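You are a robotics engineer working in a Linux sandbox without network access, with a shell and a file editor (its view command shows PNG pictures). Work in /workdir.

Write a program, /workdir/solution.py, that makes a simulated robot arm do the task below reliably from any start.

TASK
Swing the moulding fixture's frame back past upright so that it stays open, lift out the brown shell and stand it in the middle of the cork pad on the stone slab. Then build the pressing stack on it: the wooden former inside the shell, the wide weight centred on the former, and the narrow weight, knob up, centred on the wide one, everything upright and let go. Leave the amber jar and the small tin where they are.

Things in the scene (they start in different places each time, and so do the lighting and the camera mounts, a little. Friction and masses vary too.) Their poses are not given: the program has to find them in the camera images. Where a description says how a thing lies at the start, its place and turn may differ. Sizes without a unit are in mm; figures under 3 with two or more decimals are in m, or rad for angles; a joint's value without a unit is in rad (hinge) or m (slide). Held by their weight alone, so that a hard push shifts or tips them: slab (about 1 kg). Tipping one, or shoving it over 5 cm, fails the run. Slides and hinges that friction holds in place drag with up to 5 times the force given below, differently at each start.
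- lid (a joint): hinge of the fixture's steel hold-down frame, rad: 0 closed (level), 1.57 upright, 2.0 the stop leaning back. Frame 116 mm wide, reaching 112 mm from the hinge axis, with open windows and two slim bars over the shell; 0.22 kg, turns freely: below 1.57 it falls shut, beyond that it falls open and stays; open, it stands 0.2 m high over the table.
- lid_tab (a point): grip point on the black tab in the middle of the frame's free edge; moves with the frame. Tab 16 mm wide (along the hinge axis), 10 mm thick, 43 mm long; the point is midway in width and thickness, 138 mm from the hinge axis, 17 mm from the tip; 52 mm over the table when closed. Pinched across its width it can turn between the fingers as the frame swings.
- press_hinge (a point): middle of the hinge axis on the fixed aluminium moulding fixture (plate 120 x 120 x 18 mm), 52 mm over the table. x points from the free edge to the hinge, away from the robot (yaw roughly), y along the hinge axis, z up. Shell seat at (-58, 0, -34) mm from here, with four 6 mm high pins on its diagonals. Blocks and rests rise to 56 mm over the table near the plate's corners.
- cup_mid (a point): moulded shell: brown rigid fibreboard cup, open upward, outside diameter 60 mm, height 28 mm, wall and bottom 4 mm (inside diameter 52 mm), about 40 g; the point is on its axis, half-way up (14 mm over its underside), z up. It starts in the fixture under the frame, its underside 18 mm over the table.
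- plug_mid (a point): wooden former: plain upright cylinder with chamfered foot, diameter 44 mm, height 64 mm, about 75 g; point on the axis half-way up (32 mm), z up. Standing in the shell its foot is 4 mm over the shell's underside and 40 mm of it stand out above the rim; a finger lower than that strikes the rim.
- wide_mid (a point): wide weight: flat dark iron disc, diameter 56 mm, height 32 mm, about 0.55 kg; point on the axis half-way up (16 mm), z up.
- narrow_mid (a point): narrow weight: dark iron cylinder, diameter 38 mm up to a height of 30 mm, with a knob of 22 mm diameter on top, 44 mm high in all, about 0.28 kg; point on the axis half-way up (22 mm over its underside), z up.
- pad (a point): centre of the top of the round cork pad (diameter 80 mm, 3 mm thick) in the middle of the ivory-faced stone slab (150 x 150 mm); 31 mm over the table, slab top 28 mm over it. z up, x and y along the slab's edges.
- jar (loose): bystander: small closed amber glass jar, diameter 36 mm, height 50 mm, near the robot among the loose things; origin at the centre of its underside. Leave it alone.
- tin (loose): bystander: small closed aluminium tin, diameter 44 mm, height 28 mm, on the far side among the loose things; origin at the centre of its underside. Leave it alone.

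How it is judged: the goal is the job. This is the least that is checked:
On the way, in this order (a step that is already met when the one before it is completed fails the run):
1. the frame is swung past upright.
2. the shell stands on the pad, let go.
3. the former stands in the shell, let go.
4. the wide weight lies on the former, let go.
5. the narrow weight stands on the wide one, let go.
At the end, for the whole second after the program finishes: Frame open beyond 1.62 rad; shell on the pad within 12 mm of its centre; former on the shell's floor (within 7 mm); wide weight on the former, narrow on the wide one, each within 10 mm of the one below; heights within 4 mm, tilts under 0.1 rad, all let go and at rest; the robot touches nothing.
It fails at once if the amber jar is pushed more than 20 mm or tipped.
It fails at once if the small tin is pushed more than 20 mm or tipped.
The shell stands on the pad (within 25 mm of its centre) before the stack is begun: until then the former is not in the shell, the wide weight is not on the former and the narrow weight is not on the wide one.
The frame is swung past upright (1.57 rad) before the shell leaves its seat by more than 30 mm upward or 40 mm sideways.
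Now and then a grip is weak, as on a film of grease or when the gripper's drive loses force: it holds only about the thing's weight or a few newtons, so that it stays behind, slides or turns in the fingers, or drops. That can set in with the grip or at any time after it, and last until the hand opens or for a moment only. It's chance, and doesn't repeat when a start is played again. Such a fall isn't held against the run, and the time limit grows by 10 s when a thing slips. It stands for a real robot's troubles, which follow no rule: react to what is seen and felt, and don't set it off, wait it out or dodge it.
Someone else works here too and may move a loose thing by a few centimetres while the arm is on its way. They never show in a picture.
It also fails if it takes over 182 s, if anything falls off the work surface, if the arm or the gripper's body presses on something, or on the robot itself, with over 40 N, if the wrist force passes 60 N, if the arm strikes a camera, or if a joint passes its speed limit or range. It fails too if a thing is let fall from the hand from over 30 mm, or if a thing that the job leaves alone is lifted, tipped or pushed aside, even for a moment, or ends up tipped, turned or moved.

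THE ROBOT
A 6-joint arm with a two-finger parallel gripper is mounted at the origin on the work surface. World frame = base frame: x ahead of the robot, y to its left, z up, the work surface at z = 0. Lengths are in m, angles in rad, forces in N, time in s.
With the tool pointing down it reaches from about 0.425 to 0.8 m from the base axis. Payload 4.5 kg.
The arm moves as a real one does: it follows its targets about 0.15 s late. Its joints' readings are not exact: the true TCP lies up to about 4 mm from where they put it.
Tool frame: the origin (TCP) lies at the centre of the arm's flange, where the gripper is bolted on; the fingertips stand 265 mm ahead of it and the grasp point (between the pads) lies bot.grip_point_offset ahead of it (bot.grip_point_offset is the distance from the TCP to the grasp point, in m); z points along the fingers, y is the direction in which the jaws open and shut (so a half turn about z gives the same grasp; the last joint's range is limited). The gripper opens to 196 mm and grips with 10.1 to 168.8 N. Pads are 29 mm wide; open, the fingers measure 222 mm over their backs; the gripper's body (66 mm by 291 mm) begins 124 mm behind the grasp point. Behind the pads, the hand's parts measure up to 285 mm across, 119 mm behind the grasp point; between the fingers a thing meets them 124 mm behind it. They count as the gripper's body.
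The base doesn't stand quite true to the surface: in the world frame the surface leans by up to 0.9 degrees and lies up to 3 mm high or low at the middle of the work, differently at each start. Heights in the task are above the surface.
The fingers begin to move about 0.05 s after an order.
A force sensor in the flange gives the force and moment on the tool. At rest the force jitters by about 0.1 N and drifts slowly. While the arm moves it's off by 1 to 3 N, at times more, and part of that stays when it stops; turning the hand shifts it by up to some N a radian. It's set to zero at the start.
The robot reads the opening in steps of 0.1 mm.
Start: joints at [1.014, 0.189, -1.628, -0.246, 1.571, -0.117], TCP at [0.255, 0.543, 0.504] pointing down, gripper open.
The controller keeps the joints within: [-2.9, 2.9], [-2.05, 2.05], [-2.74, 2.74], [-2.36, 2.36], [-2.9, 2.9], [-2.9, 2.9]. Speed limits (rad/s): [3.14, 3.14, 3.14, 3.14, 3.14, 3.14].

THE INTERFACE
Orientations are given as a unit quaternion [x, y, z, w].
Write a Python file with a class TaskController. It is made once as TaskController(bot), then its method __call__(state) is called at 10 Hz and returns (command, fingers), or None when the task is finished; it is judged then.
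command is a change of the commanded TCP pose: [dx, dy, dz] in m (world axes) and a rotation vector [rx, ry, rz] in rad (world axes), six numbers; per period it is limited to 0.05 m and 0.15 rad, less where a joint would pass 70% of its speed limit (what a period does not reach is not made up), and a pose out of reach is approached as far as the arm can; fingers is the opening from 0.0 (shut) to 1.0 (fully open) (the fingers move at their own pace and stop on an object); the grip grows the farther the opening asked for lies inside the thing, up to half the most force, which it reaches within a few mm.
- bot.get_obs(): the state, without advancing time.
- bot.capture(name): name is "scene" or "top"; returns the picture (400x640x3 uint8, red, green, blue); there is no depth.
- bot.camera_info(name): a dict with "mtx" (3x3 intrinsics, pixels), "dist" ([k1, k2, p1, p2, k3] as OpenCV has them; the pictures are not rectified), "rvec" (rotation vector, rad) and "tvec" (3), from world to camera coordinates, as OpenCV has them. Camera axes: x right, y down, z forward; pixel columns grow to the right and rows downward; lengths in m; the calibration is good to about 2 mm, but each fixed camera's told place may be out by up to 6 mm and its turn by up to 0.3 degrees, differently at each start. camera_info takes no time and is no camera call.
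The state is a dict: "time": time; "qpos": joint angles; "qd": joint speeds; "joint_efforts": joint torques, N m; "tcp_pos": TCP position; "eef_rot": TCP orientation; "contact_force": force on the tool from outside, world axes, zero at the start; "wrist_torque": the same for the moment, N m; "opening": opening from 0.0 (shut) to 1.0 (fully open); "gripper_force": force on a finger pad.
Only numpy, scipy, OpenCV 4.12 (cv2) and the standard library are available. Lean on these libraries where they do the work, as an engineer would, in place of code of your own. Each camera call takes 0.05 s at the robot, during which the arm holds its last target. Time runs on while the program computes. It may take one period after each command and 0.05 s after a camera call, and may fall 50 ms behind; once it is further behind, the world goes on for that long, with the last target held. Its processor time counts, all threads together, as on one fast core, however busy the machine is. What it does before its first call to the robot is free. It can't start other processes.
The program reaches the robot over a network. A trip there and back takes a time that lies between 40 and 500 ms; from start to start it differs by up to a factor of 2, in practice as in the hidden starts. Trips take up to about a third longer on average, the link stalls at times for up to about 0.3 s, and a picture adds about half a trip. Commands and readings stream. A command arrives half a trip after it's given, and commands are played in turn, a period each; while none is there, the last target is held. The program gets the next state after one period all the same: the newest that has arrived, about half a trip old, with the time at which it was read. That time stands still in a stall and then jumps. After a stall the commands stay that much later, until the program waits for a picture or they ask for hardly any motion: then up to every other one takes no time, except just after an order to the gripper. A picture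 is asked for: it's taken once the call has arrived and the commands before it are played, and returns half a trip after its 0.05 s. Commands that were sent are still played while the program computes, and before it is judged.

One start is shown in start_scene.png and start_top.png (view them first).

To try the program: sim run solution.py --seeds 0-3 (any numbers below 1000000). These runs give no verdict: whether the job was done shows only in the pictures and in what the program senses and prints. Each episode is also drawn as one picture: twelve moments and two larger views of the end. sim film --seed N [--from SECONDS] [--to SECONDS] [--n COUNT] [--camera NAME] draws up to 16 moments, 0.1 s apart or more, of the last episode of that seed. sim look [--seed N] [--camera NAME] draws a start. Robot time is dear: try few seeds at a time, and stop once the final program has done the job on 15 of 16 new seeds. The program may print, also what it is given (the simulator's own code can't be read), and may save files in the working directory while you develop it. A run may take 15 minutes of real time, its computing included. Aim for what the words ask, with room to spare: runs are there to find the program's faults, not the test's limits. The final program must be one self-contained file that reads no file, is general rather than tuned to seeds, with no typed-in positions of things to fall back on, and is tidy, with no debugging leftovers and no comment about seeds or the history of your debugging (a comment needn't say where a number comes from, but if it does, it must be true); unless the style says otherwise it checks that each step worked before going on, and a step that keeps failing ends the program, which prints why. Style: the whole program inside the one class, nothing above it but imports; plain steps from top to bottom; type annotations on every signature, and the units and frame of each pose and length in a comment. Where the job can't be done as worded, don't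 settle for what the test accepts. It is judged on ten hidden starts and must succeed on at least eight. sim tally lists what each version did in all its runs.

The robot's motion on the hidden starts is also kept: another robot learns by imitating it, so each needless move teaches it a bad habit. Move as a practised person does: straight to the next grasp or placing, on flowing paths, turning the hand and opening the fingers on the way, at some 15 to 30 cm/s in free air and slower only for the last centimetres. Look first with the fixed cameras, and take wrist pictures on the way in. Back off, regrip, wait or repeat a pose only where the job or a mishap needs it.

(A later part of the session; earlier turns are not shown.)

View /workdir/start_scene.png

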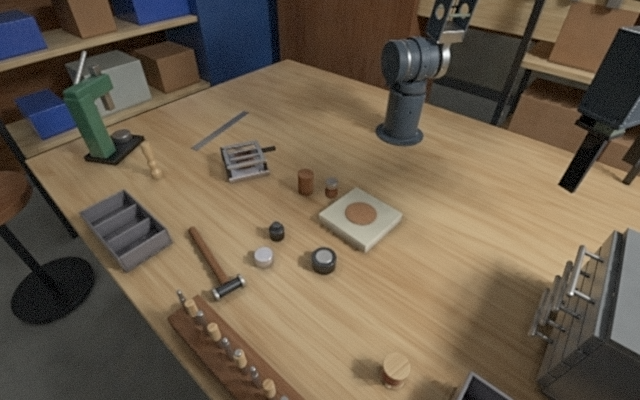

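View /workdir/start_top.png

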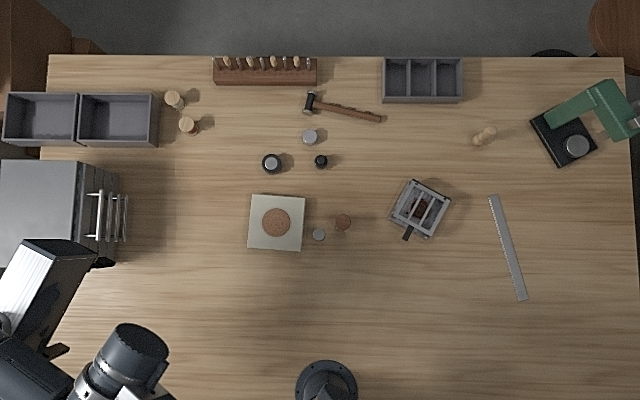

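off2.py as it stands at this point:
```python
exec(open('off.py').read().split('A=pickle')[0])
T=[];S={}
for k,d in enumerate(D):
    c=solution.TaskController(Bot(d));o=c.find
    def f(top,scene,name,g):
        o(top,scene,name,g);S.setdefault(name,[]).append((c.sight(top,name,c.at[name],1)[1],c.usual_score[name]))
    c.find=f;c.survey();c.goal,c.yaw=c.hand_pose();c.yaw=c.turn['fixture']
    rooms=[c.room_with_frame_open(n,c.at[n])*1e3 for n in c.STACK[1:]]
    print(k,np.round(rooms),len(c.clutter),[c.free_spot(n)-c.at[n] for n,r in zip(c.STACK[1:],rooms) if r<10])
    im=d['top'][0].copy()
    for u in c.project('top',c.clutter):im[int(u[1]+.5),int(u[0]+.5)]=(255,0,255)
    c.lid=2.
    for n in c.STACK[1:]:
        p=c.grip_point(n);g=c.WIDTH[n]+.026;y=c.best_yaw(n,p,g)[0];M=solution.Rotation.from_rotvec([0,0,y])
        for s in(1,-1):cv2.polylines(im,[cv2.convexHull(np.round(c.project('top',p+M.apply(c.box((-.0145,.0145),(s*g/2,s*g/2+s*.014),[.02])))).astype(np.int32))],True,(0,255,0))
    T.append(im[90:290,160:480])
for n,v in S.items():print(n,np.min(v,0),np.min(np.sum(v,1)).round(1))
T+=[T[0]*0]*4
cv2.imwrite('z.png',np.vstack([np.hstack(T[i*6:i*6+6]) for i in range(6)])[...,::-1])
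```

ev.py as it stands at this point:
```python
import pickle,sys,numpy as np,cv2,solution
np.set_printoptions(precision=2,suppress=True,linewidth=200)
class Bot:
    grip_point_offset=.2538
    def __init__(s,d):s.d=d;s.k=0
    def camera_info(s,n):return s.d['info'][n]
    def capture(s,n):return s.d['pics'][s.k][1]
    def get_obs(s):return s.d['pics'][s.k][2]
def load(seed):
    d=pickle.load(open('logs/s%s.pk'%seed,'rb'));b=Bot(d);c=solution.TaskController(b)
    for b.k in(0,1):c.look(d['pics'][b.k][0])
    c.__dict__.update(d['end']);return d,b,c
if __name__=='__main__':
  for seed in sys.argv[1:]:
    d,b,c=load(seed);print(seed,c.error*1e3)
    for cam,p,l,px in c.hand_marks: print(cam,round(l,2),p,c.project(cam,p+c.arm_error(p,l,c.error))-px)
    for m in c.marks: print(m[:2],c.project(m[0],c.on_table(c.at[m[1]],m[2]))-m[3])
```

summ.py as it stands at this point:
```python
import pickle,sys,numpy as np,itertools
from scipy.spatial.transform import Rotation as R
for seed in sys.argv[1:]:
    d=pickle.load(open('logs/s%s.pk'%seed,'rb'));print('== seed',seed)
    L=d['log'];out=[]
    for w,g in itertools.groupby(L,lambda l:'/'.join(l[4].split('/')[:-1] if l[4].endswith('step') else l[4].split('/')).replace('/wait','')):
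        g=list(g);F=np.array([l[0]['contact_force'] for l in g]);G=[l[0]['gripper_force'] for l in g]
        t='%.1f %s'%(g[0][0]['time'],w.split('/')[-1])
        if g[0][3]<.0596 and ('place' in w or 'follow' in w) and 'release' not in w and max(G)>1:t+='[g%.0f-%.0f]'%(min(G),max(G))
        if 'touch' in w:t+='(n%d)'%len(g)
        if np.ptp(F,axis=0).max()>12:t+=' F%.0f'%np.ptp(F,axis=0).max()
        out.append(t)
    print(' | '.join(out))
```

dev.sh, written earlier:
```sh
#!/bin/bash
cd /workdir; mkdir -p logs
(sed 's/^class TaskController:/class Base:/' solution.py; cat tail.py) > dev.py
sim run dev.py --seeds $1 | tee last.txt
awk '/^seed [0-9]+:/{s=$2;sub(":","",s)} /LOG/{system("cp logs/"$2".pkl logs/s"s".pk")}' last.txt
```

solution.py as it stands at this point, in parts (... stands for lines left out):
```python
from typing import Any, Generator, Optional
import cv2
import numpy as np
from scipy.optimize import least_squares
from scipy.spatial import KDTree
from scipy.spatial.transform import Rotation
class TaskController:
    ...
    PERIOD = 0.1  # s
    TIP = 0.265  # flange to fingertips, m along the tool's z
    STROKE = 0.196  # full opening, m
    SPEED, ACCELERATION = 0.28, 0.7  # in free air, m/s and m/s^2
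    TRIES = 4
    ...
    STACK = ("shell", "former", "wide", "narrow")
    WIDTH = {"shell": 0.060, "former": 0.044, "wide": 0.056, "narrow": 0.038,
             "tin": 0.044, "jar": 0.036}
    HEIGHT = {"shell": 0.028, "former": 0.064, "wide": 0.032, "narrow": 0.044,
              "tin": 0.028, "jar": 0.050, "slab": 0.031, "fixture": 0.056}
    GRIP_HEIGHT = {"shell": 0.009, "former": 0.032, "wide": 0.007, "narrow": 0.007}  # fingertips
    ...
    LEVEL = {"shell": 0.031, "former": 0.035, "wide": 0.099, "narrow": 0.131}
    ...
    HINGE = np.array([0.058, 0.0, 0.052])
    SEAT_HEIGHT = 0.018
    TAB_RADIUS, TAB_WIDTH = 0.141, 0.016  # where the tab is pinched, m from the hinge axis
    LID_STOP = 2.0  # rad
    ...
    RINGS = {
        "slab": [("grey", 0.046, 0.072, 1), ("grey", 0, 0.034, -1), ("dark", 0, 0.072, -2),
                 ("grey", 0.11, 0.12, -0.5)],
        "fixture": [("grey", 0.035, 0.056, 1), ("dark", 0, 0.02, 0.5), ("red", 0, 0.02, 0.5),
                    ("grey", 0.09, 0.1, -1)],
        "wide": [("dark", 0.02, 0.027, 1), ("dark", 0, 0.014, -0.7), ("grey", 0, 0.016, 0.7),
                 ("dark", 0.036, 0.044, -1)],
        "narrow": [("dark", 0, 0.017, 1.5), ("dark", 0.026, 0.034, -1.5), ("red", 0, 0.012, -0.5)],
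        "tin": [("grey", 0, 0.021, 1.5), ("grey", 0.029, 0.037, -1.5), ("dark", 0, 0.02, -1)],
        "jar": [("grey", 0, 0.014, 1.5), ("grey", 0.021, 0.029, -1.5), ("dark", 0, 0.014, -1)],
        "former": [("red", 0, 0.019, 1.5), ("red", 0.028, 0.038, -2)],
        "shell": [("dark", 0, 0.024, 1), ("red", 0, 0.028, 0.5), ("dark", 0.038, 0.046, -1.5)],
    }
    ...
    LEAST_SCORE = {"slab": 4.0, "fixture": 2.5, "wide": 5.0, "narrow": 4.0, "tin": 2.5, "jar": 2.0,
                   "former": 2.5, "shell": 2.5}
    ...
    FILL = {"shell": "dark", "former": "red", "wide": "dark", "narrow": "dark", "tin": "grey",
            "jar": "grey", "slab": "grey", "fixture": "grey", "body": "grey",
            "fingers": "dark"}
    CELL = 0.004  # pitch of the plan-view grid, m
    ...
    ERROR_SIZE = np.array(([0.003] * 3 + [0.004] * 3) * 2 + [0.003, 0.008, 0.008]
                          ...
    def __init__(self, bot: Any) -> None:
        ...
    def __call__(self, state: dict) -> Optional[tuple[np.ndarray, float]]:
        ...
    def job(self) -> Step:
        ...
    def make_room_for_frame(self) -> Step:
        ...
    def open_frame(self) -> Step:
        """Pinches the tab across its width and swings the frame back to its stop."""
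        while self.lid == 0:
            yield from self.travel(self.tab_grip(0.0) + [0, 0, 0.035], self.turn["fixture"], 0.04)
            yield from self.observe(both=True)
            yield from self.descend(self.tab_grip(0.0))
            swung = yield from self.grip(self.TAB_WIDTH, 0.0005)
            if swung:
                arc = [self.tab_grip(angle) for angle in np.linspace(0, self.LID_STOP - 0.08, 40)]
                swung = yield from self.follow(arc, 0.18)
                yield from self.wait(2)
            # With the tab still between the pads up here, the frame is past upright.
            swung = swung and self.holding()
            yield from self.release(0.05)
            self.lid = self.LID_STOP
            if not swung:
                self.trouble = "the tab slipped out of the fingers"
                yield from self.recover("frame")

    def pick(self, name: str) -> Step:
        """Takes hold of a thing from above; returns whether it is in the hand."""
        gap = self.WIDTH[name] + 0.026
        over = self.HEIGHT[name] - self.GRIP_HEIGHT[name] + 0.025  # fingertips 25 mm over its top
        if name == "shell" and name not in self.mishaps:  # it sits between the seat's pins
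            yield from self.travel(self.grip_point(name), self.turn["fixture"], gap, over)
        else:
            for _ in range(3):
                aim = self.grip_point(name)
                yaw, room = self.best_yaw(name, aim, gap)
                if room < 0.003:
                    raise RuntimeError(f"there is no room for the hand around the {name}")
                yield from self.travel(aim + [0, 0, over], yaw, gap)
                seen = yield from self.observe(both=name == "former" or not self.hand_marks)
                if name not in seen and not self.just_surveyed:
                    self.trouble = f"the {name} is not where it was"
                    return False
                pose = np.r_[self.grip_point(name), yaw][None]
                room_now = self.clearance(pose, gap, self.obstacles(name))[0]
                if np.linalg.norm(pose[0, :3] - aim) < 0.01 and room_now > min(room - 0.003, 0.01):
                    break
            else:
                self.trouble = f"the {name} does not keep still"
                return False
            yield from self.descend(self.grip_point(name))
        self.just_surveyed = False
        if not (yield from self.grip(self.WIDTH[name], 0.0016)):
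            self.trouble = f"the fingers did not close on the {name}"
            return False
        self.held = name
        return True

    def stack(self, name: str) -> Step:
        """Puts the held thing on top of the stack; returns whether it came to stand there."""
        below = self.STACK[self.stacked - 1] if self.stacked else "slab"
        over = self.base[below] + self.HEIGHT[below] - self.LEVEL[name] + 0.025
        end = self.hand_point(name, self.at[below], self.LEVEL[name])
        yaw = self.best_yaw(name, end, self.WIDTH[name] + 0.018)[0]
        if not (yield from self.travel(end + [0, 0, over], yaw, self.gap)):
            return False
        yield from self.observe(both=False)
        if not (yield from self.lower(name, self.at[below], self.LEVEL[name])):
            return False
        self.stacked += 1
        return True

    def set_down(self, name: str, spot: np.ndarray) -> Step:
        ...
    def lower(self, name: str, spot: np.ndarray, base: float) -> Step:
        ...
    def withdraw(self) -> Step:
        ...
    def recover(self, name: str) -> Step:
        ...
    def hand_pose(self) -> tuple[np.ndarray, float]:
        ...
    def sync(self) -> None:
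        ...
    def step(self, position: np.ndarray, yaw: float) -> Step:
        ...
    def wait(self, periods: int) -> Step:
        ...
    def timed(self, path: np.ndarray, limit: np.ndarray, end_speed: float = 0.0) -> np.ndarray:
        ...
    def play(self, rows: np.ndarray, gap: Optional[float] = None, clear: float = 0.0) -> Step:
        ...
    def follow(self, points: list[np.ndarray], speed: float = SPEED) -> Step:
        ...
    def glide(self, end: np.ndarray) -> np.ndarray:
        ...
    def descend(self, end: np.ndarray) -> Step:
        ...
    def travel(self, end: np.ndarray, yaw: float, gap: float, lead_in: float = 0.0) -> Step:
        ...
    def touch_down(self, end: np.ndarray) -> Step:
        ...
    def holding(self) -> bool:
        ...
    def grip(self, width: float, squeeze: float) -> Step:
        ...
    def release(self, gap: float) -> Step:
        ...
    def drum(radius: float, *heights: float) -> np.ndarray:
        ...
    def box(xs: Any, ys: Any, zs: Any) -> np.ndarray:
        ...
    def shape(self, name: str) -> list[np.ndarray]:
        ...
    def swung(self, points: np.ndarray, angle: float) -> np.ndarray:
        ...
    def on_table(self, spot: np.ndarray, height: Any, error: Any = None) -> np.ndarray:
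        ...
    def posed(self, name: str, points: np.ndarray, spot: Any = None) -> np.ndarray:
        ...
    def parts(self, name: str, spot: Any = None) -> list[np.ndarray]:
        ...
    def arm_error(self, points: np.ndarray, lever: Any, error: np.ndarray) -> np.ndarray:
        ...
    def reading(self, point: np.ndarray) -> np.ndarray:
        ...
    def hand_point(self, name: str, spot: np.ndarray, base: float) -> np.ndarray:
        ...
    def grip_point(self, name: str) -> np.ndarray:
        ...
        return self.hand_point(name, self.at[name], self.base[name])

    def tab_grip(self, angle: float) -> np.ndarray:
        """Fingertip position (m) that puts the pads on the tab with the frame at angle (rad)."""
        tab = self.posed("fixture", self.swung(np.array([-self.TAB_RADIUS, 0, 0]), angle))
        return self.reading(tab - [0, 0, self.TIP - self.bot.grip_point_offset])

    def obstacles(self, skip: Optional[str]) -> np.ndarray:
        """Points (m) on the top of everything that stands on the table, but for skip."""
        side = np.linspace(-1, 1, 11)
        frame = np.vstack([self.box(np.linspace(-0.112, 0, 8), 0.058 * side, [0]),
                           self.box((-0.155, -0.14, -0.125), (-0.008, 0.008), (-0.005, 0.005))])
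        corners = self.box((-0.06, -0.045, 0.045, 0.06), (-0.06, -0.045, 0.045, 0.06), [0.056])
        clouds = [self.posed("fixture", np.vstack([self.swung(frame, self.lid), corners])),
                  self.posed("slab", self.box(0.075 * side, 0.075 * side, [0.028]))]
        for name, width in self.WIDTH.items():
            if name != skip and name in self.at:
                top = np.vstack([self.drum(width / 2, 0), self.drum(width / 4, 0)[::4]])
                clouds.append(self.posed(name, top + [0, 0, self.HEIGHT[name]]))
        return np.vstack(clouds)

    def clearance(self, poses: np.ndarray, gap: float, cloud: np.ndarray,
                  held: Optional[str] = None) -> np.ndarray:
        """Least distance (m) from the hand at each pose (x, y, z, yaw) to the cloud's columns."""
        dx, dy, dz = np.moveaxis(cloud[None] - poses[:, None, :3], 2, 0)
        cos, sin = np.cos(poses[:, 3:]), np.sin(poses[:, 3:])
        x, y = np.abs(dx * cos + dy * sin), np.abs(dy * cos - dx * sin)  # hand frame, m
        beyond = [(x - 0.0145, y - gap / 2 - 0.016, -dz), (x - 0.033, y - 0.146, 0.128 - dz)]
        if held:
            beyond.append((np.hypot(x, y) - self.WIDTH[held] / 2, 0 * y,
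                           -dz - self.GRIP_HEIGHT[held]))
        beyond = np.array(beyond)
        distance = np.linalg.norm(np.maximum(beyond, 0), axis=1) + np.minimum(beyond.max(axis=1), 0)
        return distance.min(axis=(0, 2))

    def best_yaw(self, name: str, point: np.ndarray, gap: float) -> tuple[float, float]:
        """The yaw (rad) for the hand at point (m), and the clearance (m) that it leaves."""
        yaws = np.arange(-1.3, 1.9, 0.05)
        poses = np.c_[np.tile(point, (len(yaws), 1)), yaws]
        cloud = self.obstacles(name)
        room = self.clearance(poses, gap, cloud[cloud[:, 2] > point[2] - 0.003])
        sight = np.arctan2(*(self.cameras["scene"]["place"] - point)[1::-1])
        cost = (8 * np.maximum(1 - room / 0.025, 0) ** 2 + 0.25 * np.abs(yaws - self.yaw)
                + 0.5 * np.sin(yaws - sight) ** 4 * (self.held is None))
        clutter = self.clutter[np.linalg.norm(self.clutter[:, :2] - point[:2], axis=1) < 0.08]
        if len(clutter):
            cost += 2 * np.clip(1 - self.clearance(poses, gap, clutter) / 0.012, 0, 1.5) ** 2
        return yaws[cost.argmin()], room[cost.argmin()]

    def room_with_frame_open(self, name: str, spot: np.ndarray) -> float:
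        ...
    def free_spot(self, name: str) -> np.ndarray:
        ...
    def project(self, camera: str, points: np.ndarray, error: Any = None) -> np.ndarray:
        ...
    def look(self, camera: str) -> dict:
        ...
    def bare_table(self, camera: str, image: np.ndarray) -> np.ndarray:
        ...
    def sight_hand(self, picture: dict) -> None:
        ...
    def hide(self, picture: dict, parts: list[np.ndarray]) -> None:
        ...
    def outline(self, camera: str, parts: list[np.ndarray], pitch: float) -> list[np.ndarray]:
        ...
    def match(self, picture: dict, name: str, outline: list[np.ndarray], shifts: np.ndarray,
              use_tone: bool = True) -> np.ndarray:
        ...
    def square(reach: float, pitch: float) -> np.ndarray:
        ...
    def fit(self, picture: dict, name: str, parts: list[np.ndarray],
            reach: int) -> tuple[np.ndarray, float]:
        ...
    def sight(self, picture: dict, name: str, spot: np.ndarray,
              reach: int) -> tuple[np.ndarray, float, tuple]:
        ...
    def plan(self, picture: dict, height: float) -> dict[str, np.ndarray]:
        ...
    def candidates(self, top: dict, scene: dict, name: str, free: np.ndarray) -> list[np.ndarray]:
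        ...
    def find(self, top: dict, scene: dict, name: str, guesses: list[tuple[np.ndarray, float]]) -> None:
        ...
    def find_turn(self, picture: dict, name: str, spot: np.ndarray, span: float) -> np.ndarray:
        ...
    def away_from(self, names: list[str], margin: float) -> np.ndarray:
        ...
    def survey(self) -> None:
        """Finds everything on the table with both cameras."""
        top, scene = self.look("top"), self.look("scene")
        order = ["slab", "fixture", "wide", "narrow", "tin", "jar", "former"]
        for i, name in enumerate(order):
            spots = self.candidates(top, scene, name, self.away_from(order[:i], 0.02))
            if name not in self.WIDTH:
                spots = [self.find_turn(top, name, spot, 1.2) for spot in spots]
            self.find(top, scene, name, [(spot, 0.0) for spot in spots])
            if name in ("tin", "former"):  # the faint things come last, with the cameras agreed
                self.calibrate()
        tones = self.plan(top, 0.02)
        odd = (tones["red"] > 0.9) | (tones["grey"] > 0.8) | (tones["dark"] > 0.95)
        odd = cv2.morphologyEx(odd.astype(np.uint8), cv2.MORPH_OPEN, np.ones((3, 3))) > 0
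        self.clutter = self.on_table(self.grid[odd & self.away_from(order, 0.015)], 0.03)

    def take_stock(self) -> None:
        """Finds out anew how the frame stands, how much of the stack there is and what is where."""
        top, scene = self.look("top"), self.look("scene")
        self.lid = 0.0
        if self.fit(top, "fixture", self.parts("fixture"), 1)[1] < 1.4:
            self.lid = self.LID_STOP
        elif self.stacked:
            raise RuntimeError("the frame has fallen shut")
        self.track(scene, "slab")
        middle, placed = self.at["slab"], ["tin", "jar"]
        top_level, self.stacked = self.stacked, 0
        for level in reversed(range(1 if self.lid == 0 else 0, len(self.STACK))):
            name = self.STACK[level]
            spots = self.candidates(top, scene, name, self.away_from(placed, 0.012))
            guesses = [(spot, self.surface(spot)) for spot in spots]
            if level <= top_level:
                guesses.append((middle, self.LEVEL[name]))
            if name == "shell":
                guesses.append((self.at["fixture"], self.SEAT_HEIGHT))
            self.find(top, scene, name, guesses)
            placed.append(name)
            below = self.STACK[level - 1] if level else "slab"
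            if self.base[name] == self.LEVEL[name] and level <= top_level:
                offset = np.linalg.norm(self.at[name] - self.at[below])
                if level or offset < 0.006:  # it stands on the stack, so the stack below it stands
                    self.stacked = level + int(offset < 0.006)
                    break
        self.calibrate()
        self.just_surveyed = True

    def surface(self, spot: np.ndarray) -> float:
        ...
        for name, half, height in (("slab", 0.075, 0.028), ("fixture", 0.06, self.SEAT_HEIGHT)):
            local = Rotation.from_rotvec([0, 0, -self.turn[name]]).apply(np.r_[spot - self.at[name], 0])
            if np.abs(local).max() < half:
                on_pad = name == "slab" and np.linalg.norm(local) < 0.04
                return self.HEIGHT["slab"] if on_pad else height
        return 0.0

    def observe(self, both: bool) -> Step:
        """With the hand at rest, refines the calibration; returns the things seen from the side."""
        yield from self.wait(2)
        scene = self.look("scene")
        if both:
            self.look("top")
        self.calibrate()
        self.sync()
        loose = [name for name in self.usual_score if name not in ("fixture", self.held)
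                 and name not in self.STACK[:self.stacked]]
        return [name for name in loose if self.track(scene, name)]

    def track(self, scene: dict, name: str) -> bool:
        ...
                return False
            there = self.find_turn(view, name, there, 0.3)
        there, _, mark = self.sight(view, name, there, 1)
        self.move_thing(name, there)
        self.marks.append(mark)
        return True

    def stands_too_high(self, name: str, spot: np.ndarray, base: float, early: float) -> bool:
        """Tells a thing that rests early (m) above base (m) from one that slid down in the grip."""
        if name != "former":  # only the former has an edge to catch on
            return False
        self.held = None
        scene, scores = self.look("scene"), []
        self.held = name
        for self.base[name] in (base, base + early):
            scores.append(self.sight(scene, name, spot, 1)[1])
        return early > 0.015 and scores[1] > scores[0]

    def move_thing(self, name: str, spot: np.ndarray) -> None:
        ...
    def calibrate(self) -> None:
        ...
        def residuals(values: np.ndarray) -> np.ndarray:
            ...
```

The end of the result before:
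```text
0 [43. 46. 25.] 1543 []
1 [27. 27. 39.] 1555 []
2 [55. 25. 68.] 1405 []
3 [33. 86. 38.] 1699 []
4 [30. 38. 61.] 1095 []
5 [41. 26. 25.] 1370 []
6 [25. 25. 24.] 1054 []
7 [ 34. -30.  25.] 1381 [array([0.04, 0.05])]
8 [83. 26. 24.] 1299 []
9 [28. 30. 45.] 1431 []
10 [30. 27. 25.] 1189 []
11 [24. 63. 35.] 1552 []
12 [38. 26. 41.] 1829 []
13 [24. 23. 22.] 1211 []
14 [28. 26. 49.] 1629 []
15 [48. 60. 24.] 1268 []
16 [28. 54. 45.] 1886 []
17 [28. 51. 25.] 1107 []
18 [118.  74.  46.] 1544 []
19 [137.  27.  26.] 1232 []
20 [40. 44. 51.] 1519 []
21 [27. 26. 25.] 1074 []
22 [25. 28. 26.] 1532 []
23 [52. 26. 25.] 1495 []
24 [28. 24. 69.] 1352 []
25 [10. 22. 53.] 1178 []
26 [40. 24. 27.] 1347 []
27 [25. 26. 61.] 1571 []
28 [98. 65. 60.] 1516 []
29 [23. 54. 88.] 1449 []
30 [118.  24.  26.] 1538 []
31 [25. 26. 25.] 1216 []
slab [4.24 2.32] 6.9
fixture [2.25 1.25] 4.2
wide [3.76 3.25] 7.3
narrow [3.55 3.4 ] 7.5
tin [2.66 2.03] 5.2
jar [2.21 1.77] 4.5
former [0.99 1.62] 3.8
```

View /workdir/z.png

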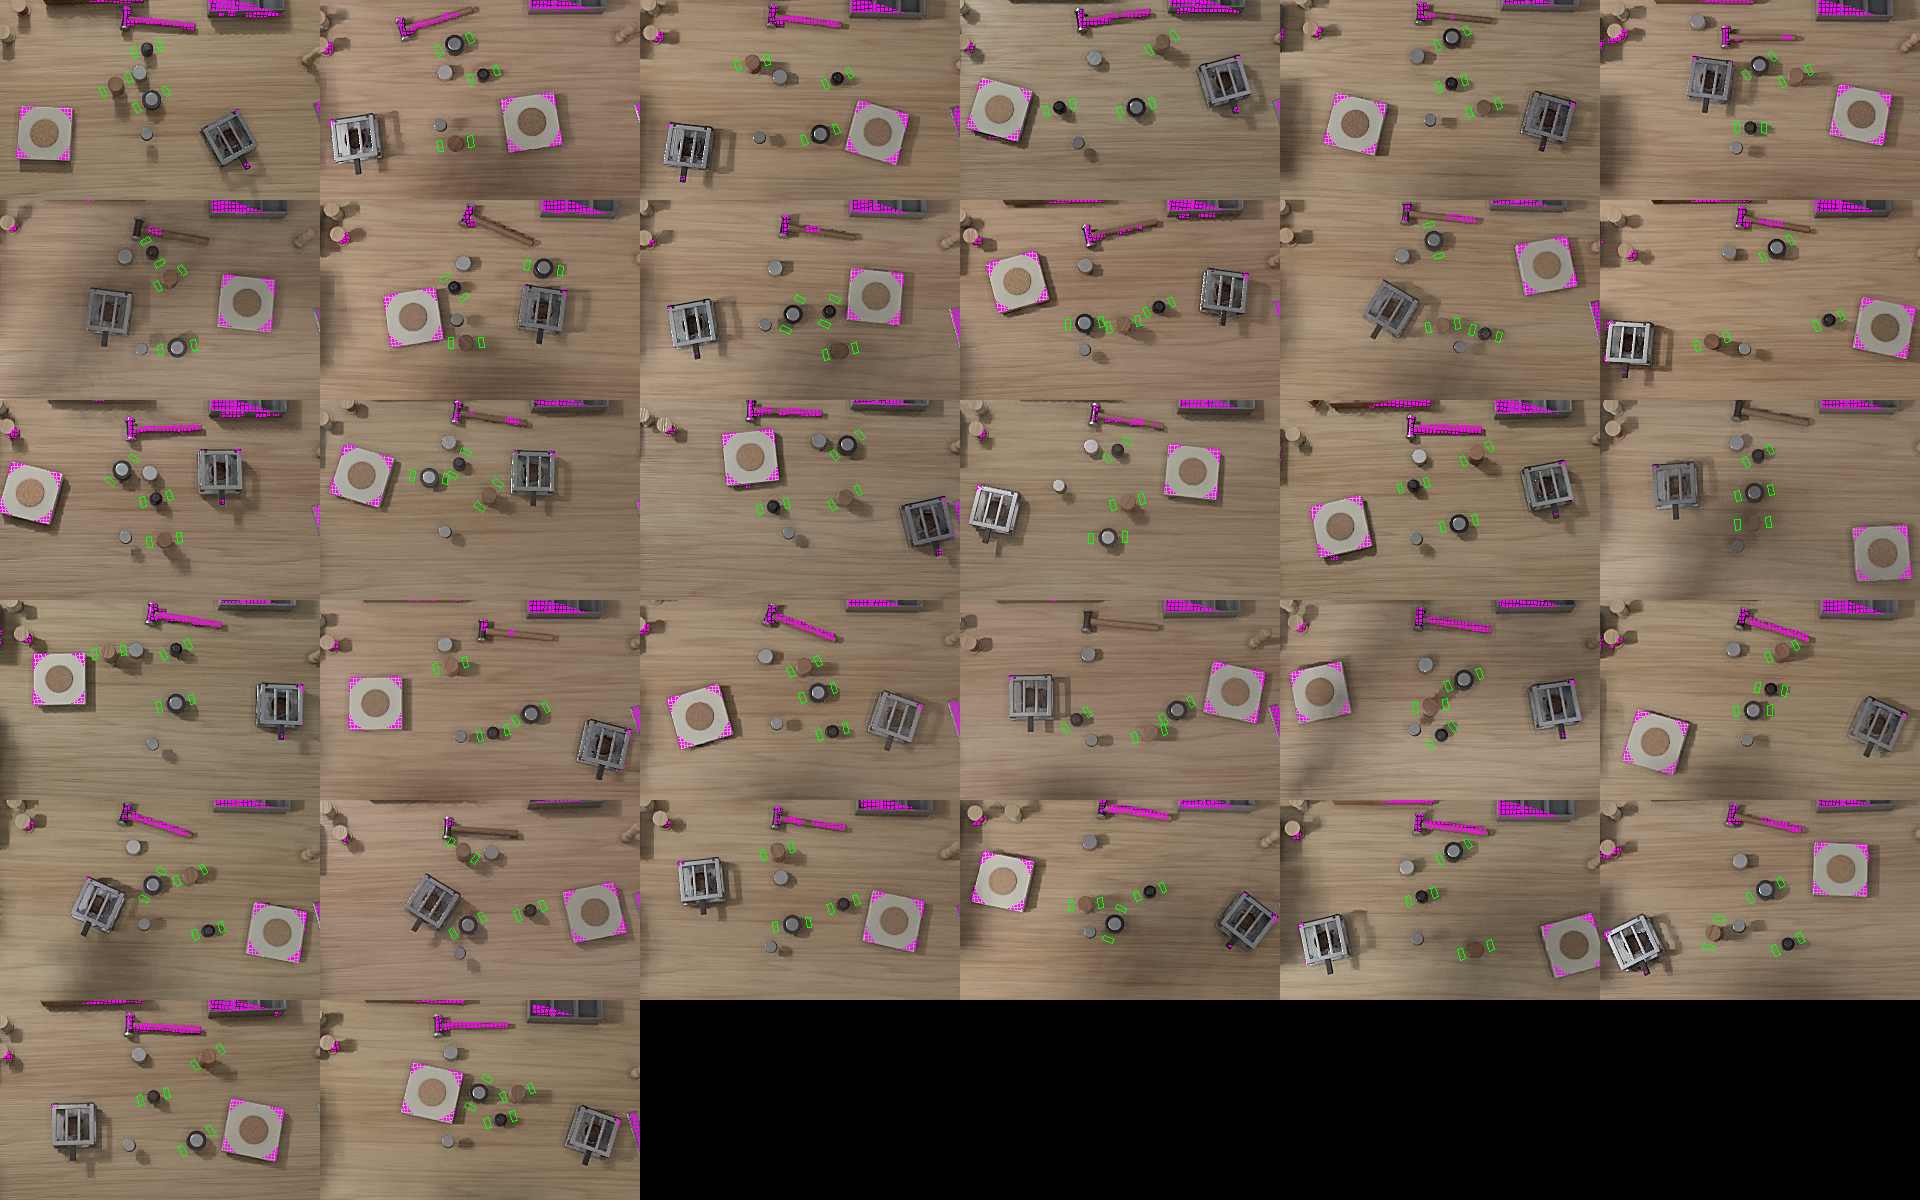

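```bash
cd /workdir; cat > ed.py <<'E'
s=open('solution.py').read()
def rep(a,b):
    global s
    assert s.count(a)==1,(s.count(a),a)
    s=s.replace(a,b)
def between(a,b,new):
    global s
    i=s.index(a);j=s.index(b,i);s=s[:i]+new+s[j:]
def save(): open('solution.py','w').write(s)
E
python3 - <<'E'
exec(open('ed.py').read())
between('        odd = (tones','    def take_stock','''        odd = (cv2.blur(tones["red"], (3, 3)) > 0.55) | (tones["grey"] > 0.7) | (tones["dark"] > 0.95)
        spots = self.grid[cv2.morphologyEx(odd.astype(np.uint8), cv2.MORPH_OPEN, np.ones((3, 3))) > 0]
        unknown = KDTree(self.obstacles()[:, :2]).query(spots)[0] > 0.016
        self.clutter = self.on_table(spots[unknown], 0.03)

''')
rep('''    def obstacles(self, skip: Optional[str]) -> np.ndarray:
        """Points (m) on the top of everything that stands on the table, but for skip."""''','''    def obstacles(self, *skip: Optional[str]) -> np.ndarray:
        """Points (m) on the top of everything that stands on the table, but for those to skip."""''')
rep('if name != skip and name in self.at:','if name not in skip and name in self.at:')
rep('''        cloud = self.obstacles(name)
        room = self.clearance(poses, gap, cloud[cloud[:, 2] > point[2] - 0.003])
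''','''        room = self.clearance(poses, gap, self.neighbours(name, point))
''')
rep('self.clearance(pose, gap, self.obstacles(name))[0]','self.clearance(pose, gap, self.neighbours(name, aim))[0]')
rep('''    def clearance(''','''    def neighbours(self, name: str, point: np.ndarray) -> np.ndarray:
        """The obstacles (m) for the hand that holds a thing at point (m), less what is under it."""
        cloud = self.obstacles(name, *self.STACK[:self.stacked])
        return cloud[cloud[:, 2] > point[2] - self.GRIP_HEIGHT[name] + 0.004]

    def clearance(''')
rep('1 - room / 0.025, 0','1 - room / 0.022, 0')
rep('cost += 2 * np.clip(1 - self.clearance(poses, gap, clutter) / 0.012, 0, 1.5) ** 2','cost += 3 * np.clip(1 - self.clearance(poses, gap, clutter) / 0.014, 0, 1.3) ** 2')
rep("return distance.min(axis=(0, 2))","return distance.min(axis=(0, 2), initial=1.0)")
rep('''        clutter = self.clutter[np.linalg.norm(self.clutter[:, :2] - point[:2], axis=1) < 0.08]
        if len(clutter):
            cost +=''','''        clutter = self.clutter[np.linalg.norm(self.clutter[:, :2] - point[:2], axis=1) < 0.08]
        cost +=''')
save()
E
python3 off2.py | tr '\n' ';'
cat > ev4.py <<'E'
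from ev import *
import copy,time
rng=np.random.default_rng(0);tot=bad=0;tt=[]
for seed in sys.argv[1:]:
    d,b,c=load(seed);us={}
    c.__dict__.update(copy.deepcopy(d['pics'][3][4]));c.error=d['end']['error'];b.k=1;at=c.at;c.at={};p=c.look('scene');c.at=at
    for n in('slab','wide','narrow','tin','jar','former'):us[n]=c.sight(p,n,c.at[n],2)[1]
    for b.k in range(3,len(d['pics'])):
        cam,im,st,i,snap=d['pics'][b.k]
        if cam!='scene':continue
        c.__dict__.update(copy.deepcopy(snap));c.usual_score=us;c.state=st;p=c.look(cam);c.calibrate()
        tgt=min(us,key=lambda n:np.linalg.norm(c.at[n]-c.hand_pose()[0][:2]))
        for n in us:
            if c.base[n]>0:continue
            true=c.at[n].copy();keep=copy.deepcopy((c.at,c.marks,c.turn));r=[]
            for j in range(5):
                c.at,c.marks,c.turn=copy.deepcopy(keep);a=rng.uniform(0,7)
                c.at[n]=true+(j>0)*rng.uniform(.012,.045)*np.array([np.cos(a),np.sin(a)]);st0=c.at[n].copy()
                t=time.process_time();ok=c.track(p,n);tt.append(time.process_time()-t);e=np.linalg.norm(c.at[n]-true)*1e3
                r.append(('ok' if ok else 'no')+('M' if (c.at[n]!=st0).any() else '')+'%.0f'%e);tot+=1
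            c.at,c.marks,c.turn=keep
            if any(x[0]=='n' or int(x.lstrip('okM'))>4 for x in r) or 'M' in r[0]:print(seed,'%.0f'%st['time'],n,'TARGET'*(n==tgt),r)
print(tot,np.mean(tt),np.max(tt))
E
python3 ev4.py 0 2 4 6
```

```text
0 [22. 46. 21.] 5507 [];1 [27. 27. 39.] 5608 [];2 [22. 23. 68.] 5506 [];3 [33. 86. 38.] 5658 [];4 [30. 38. 61.] 5203 [];5 [41. 22. 23.] 5690 [];6 [25. 25. 21.] 4768 [];7 [ 21. -30.  21.] 5783 [array([-0.  ,  0.11])];8 [62. 23. 22.] 5189 [];9 [28. 30. 45.] 5471 [];10 [30. 22. 21.] 4981 [];11 [34. 63. 35.] 6115 [];12 [38. 23. 41.] 6197 [];13 [22. 22. 19.] 5039 [];14 [28. 23. 49.] 5525 [];15 [48. 60. 22.] 5196 [];16 [28. 54. 45.] 6079 [];17 [28. 51. 23.] 4850 [];18 [23. 74. 46.] 5231 [];19 [35. 23. 26.] 5210 [];20 [40. 45. 51.] 5656 [];21 [27. 22. 23.] 4950 [];22 [22. 28. 22.] 5306 [];23 [57. 24. 23.] 5505 [];24 [24. 23. 69.] 5262 [];25 [10. 22. 53.] 5158 [];26 [35. 24. 27.] 5320 [];27 [25. 21. 61.] 5277 [];28 [98. 65. 60.] 5216 [];29 [21. 54. 88.] 5331 [];30 [117.  21.  26.] 5581 [];31 [23. 21. 25.] 4916 [];slab [4.24 2.32] 6.9;fixture [2.25 1.25] 4.2;wide [3.76 3.25] 7.3;narrow [3.55 3.4 ] 7.5;tin [2.66 2.03] 5.2;jar [2.21 1.77] 4.5;former [0.99 1.62] 3.8;0 3 slab  ['ok0', 'ok13', 'okM1', 'okM1', 'okM1']
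0 3 jar TARGET ['ok0', 'okM6', 'okM7', 'okM6', 'okM6']
0 8 jar TARGET ['ok0', 'no42', 'no30', 'no43', 'no36']
0 17 jar  ['ok0', 'okM6', 'no22', 'no40', 'no29']
0 24 slab  ['no0', 'no34', 'no18', 'no42', 'no31']
0 31 slab  ['no0', 'no38', 'no31', 'no39', 'no45']
2 3 jar TARGET ['ok0', 'okM8', 'okM8', 'okM8', 'okM8']
2 8 slab  ['ok0', 'okM2', 'ok13', 'okM2', 'ok16']
2 8 jar TARGET ['ok0', 'ok12', 'okM8', 'okM8', 'okM8']
2 16 slab  ['no0', 'no18', 'no30', 'no37', 'no33']
2 16 wide  ['no0', 'no31', 'no29', 'no21', 'no35']
2 16 tin  ['ok0', 'okM2', 'okM11', 'okM11', 'okM10']
2 16 jar  ['no0', 'no33', 'no32', 'no16', 'no39']
2 24 slab  ['okM20', 'okM20', 'okM20', 'okM20', 'okM20']
2 24 jar  ['ok0', 'ok12', 'okM8', 'okM8', 'okM8']
2 30 slab  ['okM30', 'okM31', 'okM30', 'okM31', 'okM30']
2 30 jar  ['ok0', 'okM8', 'ok15', 'okM8', 'okM8']
2 35 slab  ['okM19', 'okM19', 'okM19', 'okM19', 'okM21']
2 35 jar  ['ok0', 'okM8', 'okM8', 'okM8', 'okM8']
4 4 jar  ['okM39', 'okM39', 'okM39', 'okM39', 'okM39']
4 4 former  ['ok0', 'okM2', 'okM2', 'ok12', 'okM2']
4 9 narrow  ['ok0', 'okM4', 'no15', 'okM4', 'okM0']
4 9 jar  ['no0', 'no25', 'no19', 'no19', 'no32']
4 16 slab  ['ok0', 'okM31', 'ok37', 'okM31', 'okM31']
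4 23 slab  ['no0', 'no20', 'no24', 'no24', 'no22']
4 30 slab  ['ok0', 'ok13', 'ok38', 'okM2', 'ok37']
4 37 slab  ['ok0', 'okM2', 'okM1', 'okM30', 'okM1']
6 4 wide  ['ok0', 'okM1', 'okM1', 'okM1', 'ok13']
6 31 slab  ['no0', 'no35', 'no12', 'no15', 'no44']
6 37 slab  ['ok0', 'okM25', 'okM4', 'okM25', 'okM4']
600 0.027850005496666684 0.10253634599999906
```

```bash
cd /workdir; python3 - <<'E'
exec(open('ed.py').read())
between('    def observe(','    def stands_too_high','''    def observe(self, target: Optional[str], both: bool) -> Step:
        """With the hand at rest, refines the calibration and follows things that were moved.

        Returns whether the target was seen.
        """
        yield from self.wait(2)
        scene = self.look("scene")
        if both:
            self.look("top")
        self.calibrate()
        self.sync()
        fixed = ("fixture", target, self.held) + (self.stacked > 0) * ("slab",) + self.STACK[:self.stacked]
        for name in self.usual_score:
            if name not in fixed:
                self.track(scene, name, 0.85)
        return target is None or self.track(scene, target, 0.6)

    def track(self, scene: dict, name: str, sure: float) -> bool:
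        """Follows a thing that someone may have moved; returns whether it was seen.

        A new place is believed if it earns the share sure of the thing's usual score.
        """
        usual, spot = self.usual_score[name], self.at[name]
        there, score, _ = self.sight(scene, name, spot, 2)
        if score > 0.85 * usual and np.linalg.norm(there - spot) < 0.004:
            return True
        view = dict(scene, clear=scene["clear"].copy())
        for other, width in self.WIDTH.items():
            if other not in (name, self.held):
                self.hide(view, [self.posed(other, self.drum(width / 2, 0, self.HEIGHT[other]))])
        outline = self.outline("scene", self.parts(name), 1.5)
        stayed = max(self.match(picture, name, outline, self.square(0.5, 0.5)).max() for picture in (scene, view))
        there, best, _ = self.sight(view, name, spot, 22)
        if np.linalg.norm(there - spot) < 0.006 or best < max(sure * usual, stayed + 0.3):
            return stayed > 0.5 * usual
        if name == "slab":
            there = self.find_turn(view, name, there, 0.3)
        there, _, mark = self.sight(view, name, there, 1)
        self.move_thing(name, there)
        self.marks.append(mark)
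        return True

''')
rep('yield from self.observe(both=True)','yield from self.observe(None, both=True)')
rep('self.observe(both=name ==','self.observe(name, both=name ==')
rep('if name not in seen and not','if not seen and not')
rep('yield from self.observe(both=False)','yield from self.observe(None if self.stacked else below, both=False)')
rep('self.track(scene, "slab")','''if not self.stacked:
            self.track(scene, "slab", 0.6)''')
save()
E
sed -i 's/ok=c.track(p,n)/ok=c.track(p,n,.6 if n==tgt else .85)/; s/if c.base\[n\]>0:continue/if c.base[n]>0 or (n=="slab" and c.base["shell"]>.02):continue/' ev4.py; python3 ev4.py 0 2 4 6; ./dev.sh 1-3; python3 summ.py 1 2 3
```

```text
0 3 slab  ['ok0', 'okM1', 'okM1', 'okM1', 'no43']
0 3 jar TARGET ['ok0', 'okM6', 'okM7', 'okM6', 'ok39']
0 8 jar TARGET ['ok0', 'no42', 'no30', 'no43', 'no36']
0 17 jar  ['ok0', 'ok34', 'no35', 'no16', 'no14']
0 24 narrow  ['ok0', 'no34', 'no18', 'no42', 'no31']
2 3 jar TARGET ['ok0', 'okM8', 'okM8', 'okM8', 'okM8']
2 8 jar TARGET ['ok0', 'okM7', 'ok13', 'okM7', 'okM7']
2 16 wide  ['no0', 'no17', 'no39', 'no27', 'no34']
2 16 tin  ['ok0', 'no12', 'no45', 'no39', 'no31']
2 16 jar  ['no0', 'no31', 'no40', 'no41', 'no24']
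2 24 jar  ['okM8', 'okM8', 'okM8', 'okM8', 'okM8']
2 30 jar  ['ok0', 'okM8', 'okM8', 'okM8', 'okM8']
2 35 jar  ['ok0', 'okM8', 'okM8', 'okM8', 'okM8']
4 4 jar  ['ok0', 'no17', 'no15', 'okM123', 'no13']
4 4 former  ['ok0', 'no24', 'no21', 'no26', 'no32']
4 9 narrow  ['ok0', 'no34', 'no31', 'no34', 'no18']
4 9 jar  ['no0', 'no34', 'no17', 'no24', 'no37']
4 16 wide  ['ok0', 'no27', 'no32', 'no18', 'no24']
520 0.023939128415384595 0.10613724299999983
seed 1: ran (38.37 s, 0.39 s of it while the program computed)
  peaks (forces smoothed over 0.04 s; joint_speed as a share of its limit): {'wrist_N': 12.23, 'joint_speed': 0.38}
  printed:
    LOG 209851
    The stack is built.
seed 2: ran (14.02 s, 0.56 s of it while the program computed)
  peaks (forces smoothed over 0.04 s; joint_speed as a share of its limit): {'wrist_N': 14.42, 'joint_speed': 0.32}
  printed:
    LOG 518284
    9.3 s: the shell slipped out of the fingers
    Stopped: there is no room for the hand around the shell
seed 3: ran (41.08 s, 0.5 s of it while the program computed)
  peaks (forces smoothed over 0.04 s; joint_speed as a share of its limit): {'wrist_N': 15.26, 'joint_speed': 0.31}; upsets: ['slab was moved 25 mm at 1.8 s']
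  printed:
    LOG 093247
    The stack is built.
seed 1 drawn, picture: /workdir/pics/film_43_1.png
seed 2 drawn, picture: /workdir/pics/film_43_2.png
seed 3 drawn, picture: /workdir/pics/film_43_3.png
3 run
== seed 1
0.0 play | 4.1 observe | 4.3 play | 5.0 grip | 5.5 play[g17-22] F17 | 7.3 open_frame | 7.5 release | 7.8 play | 9.5 grip | 10.1 play | 12.8 observe | 13.0 touch_down(n11) | 14.3 release | 14.5 play | 16.2 observe | 16.4 play | 17.3 grip | 17.8 play | 19.3 observe | 19.5 touch_down(n15) | 21.1 release | 21.3 play | 23.3 observe | 23.5 play | 24.3 grip | 24.8 play | 26.7 observe | 26.9 touch_down(n13) | 28.3 release | 28.5 play | 30.8 observe | 31.0 play | 31.8 grip | 32.3 play | 34.4 observe | 34.6 touch_down(n11) | 35.8 release | 36.0 play | 36.7 withdraw | 36.9 
== seed 2
0.0 play | 2.6 observe | 2.8 play | 3.7 grip | 4.2 play[g16-23] F18 | 6.0 open_frame | 6.2 release | 6.5 play | 8.2 grip | 8.8 play | 9.3 release | 9.5 play | 10.1 play | 12.1 recover | 12.3 
== seed 3
0.0 play | 4.3 observe | 4.5 play | 5.4 grip | 5.9 play[g17-23] F18 | 7.7 open_frame | 7.9 release | 8.2 play | 9.9 grip | 10.5 play | 13.3 observe | 13.5 touch_down(n13) | 15.0 release | 15.2 play | 17.3 observe | 17.5 play | 18.4 grip | 18.9 play | 21.0 observe | 21.2 touch_down(n18) | 23.1 release | 23.4 play | 25.6 observe | 25.9 play | 26.6 grip | 27.1 play | 29.2 observe | 29.4 touch_down(n15) | 31.0 release | 31.2 play | 33.2 observe | 33.4 play | 34.2 grip | 34.7 play | 36.6 observe | 36.8 touch_down(n16) | 38.5 release | 38.8 play | 39.5 withdraw | 39.6
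```

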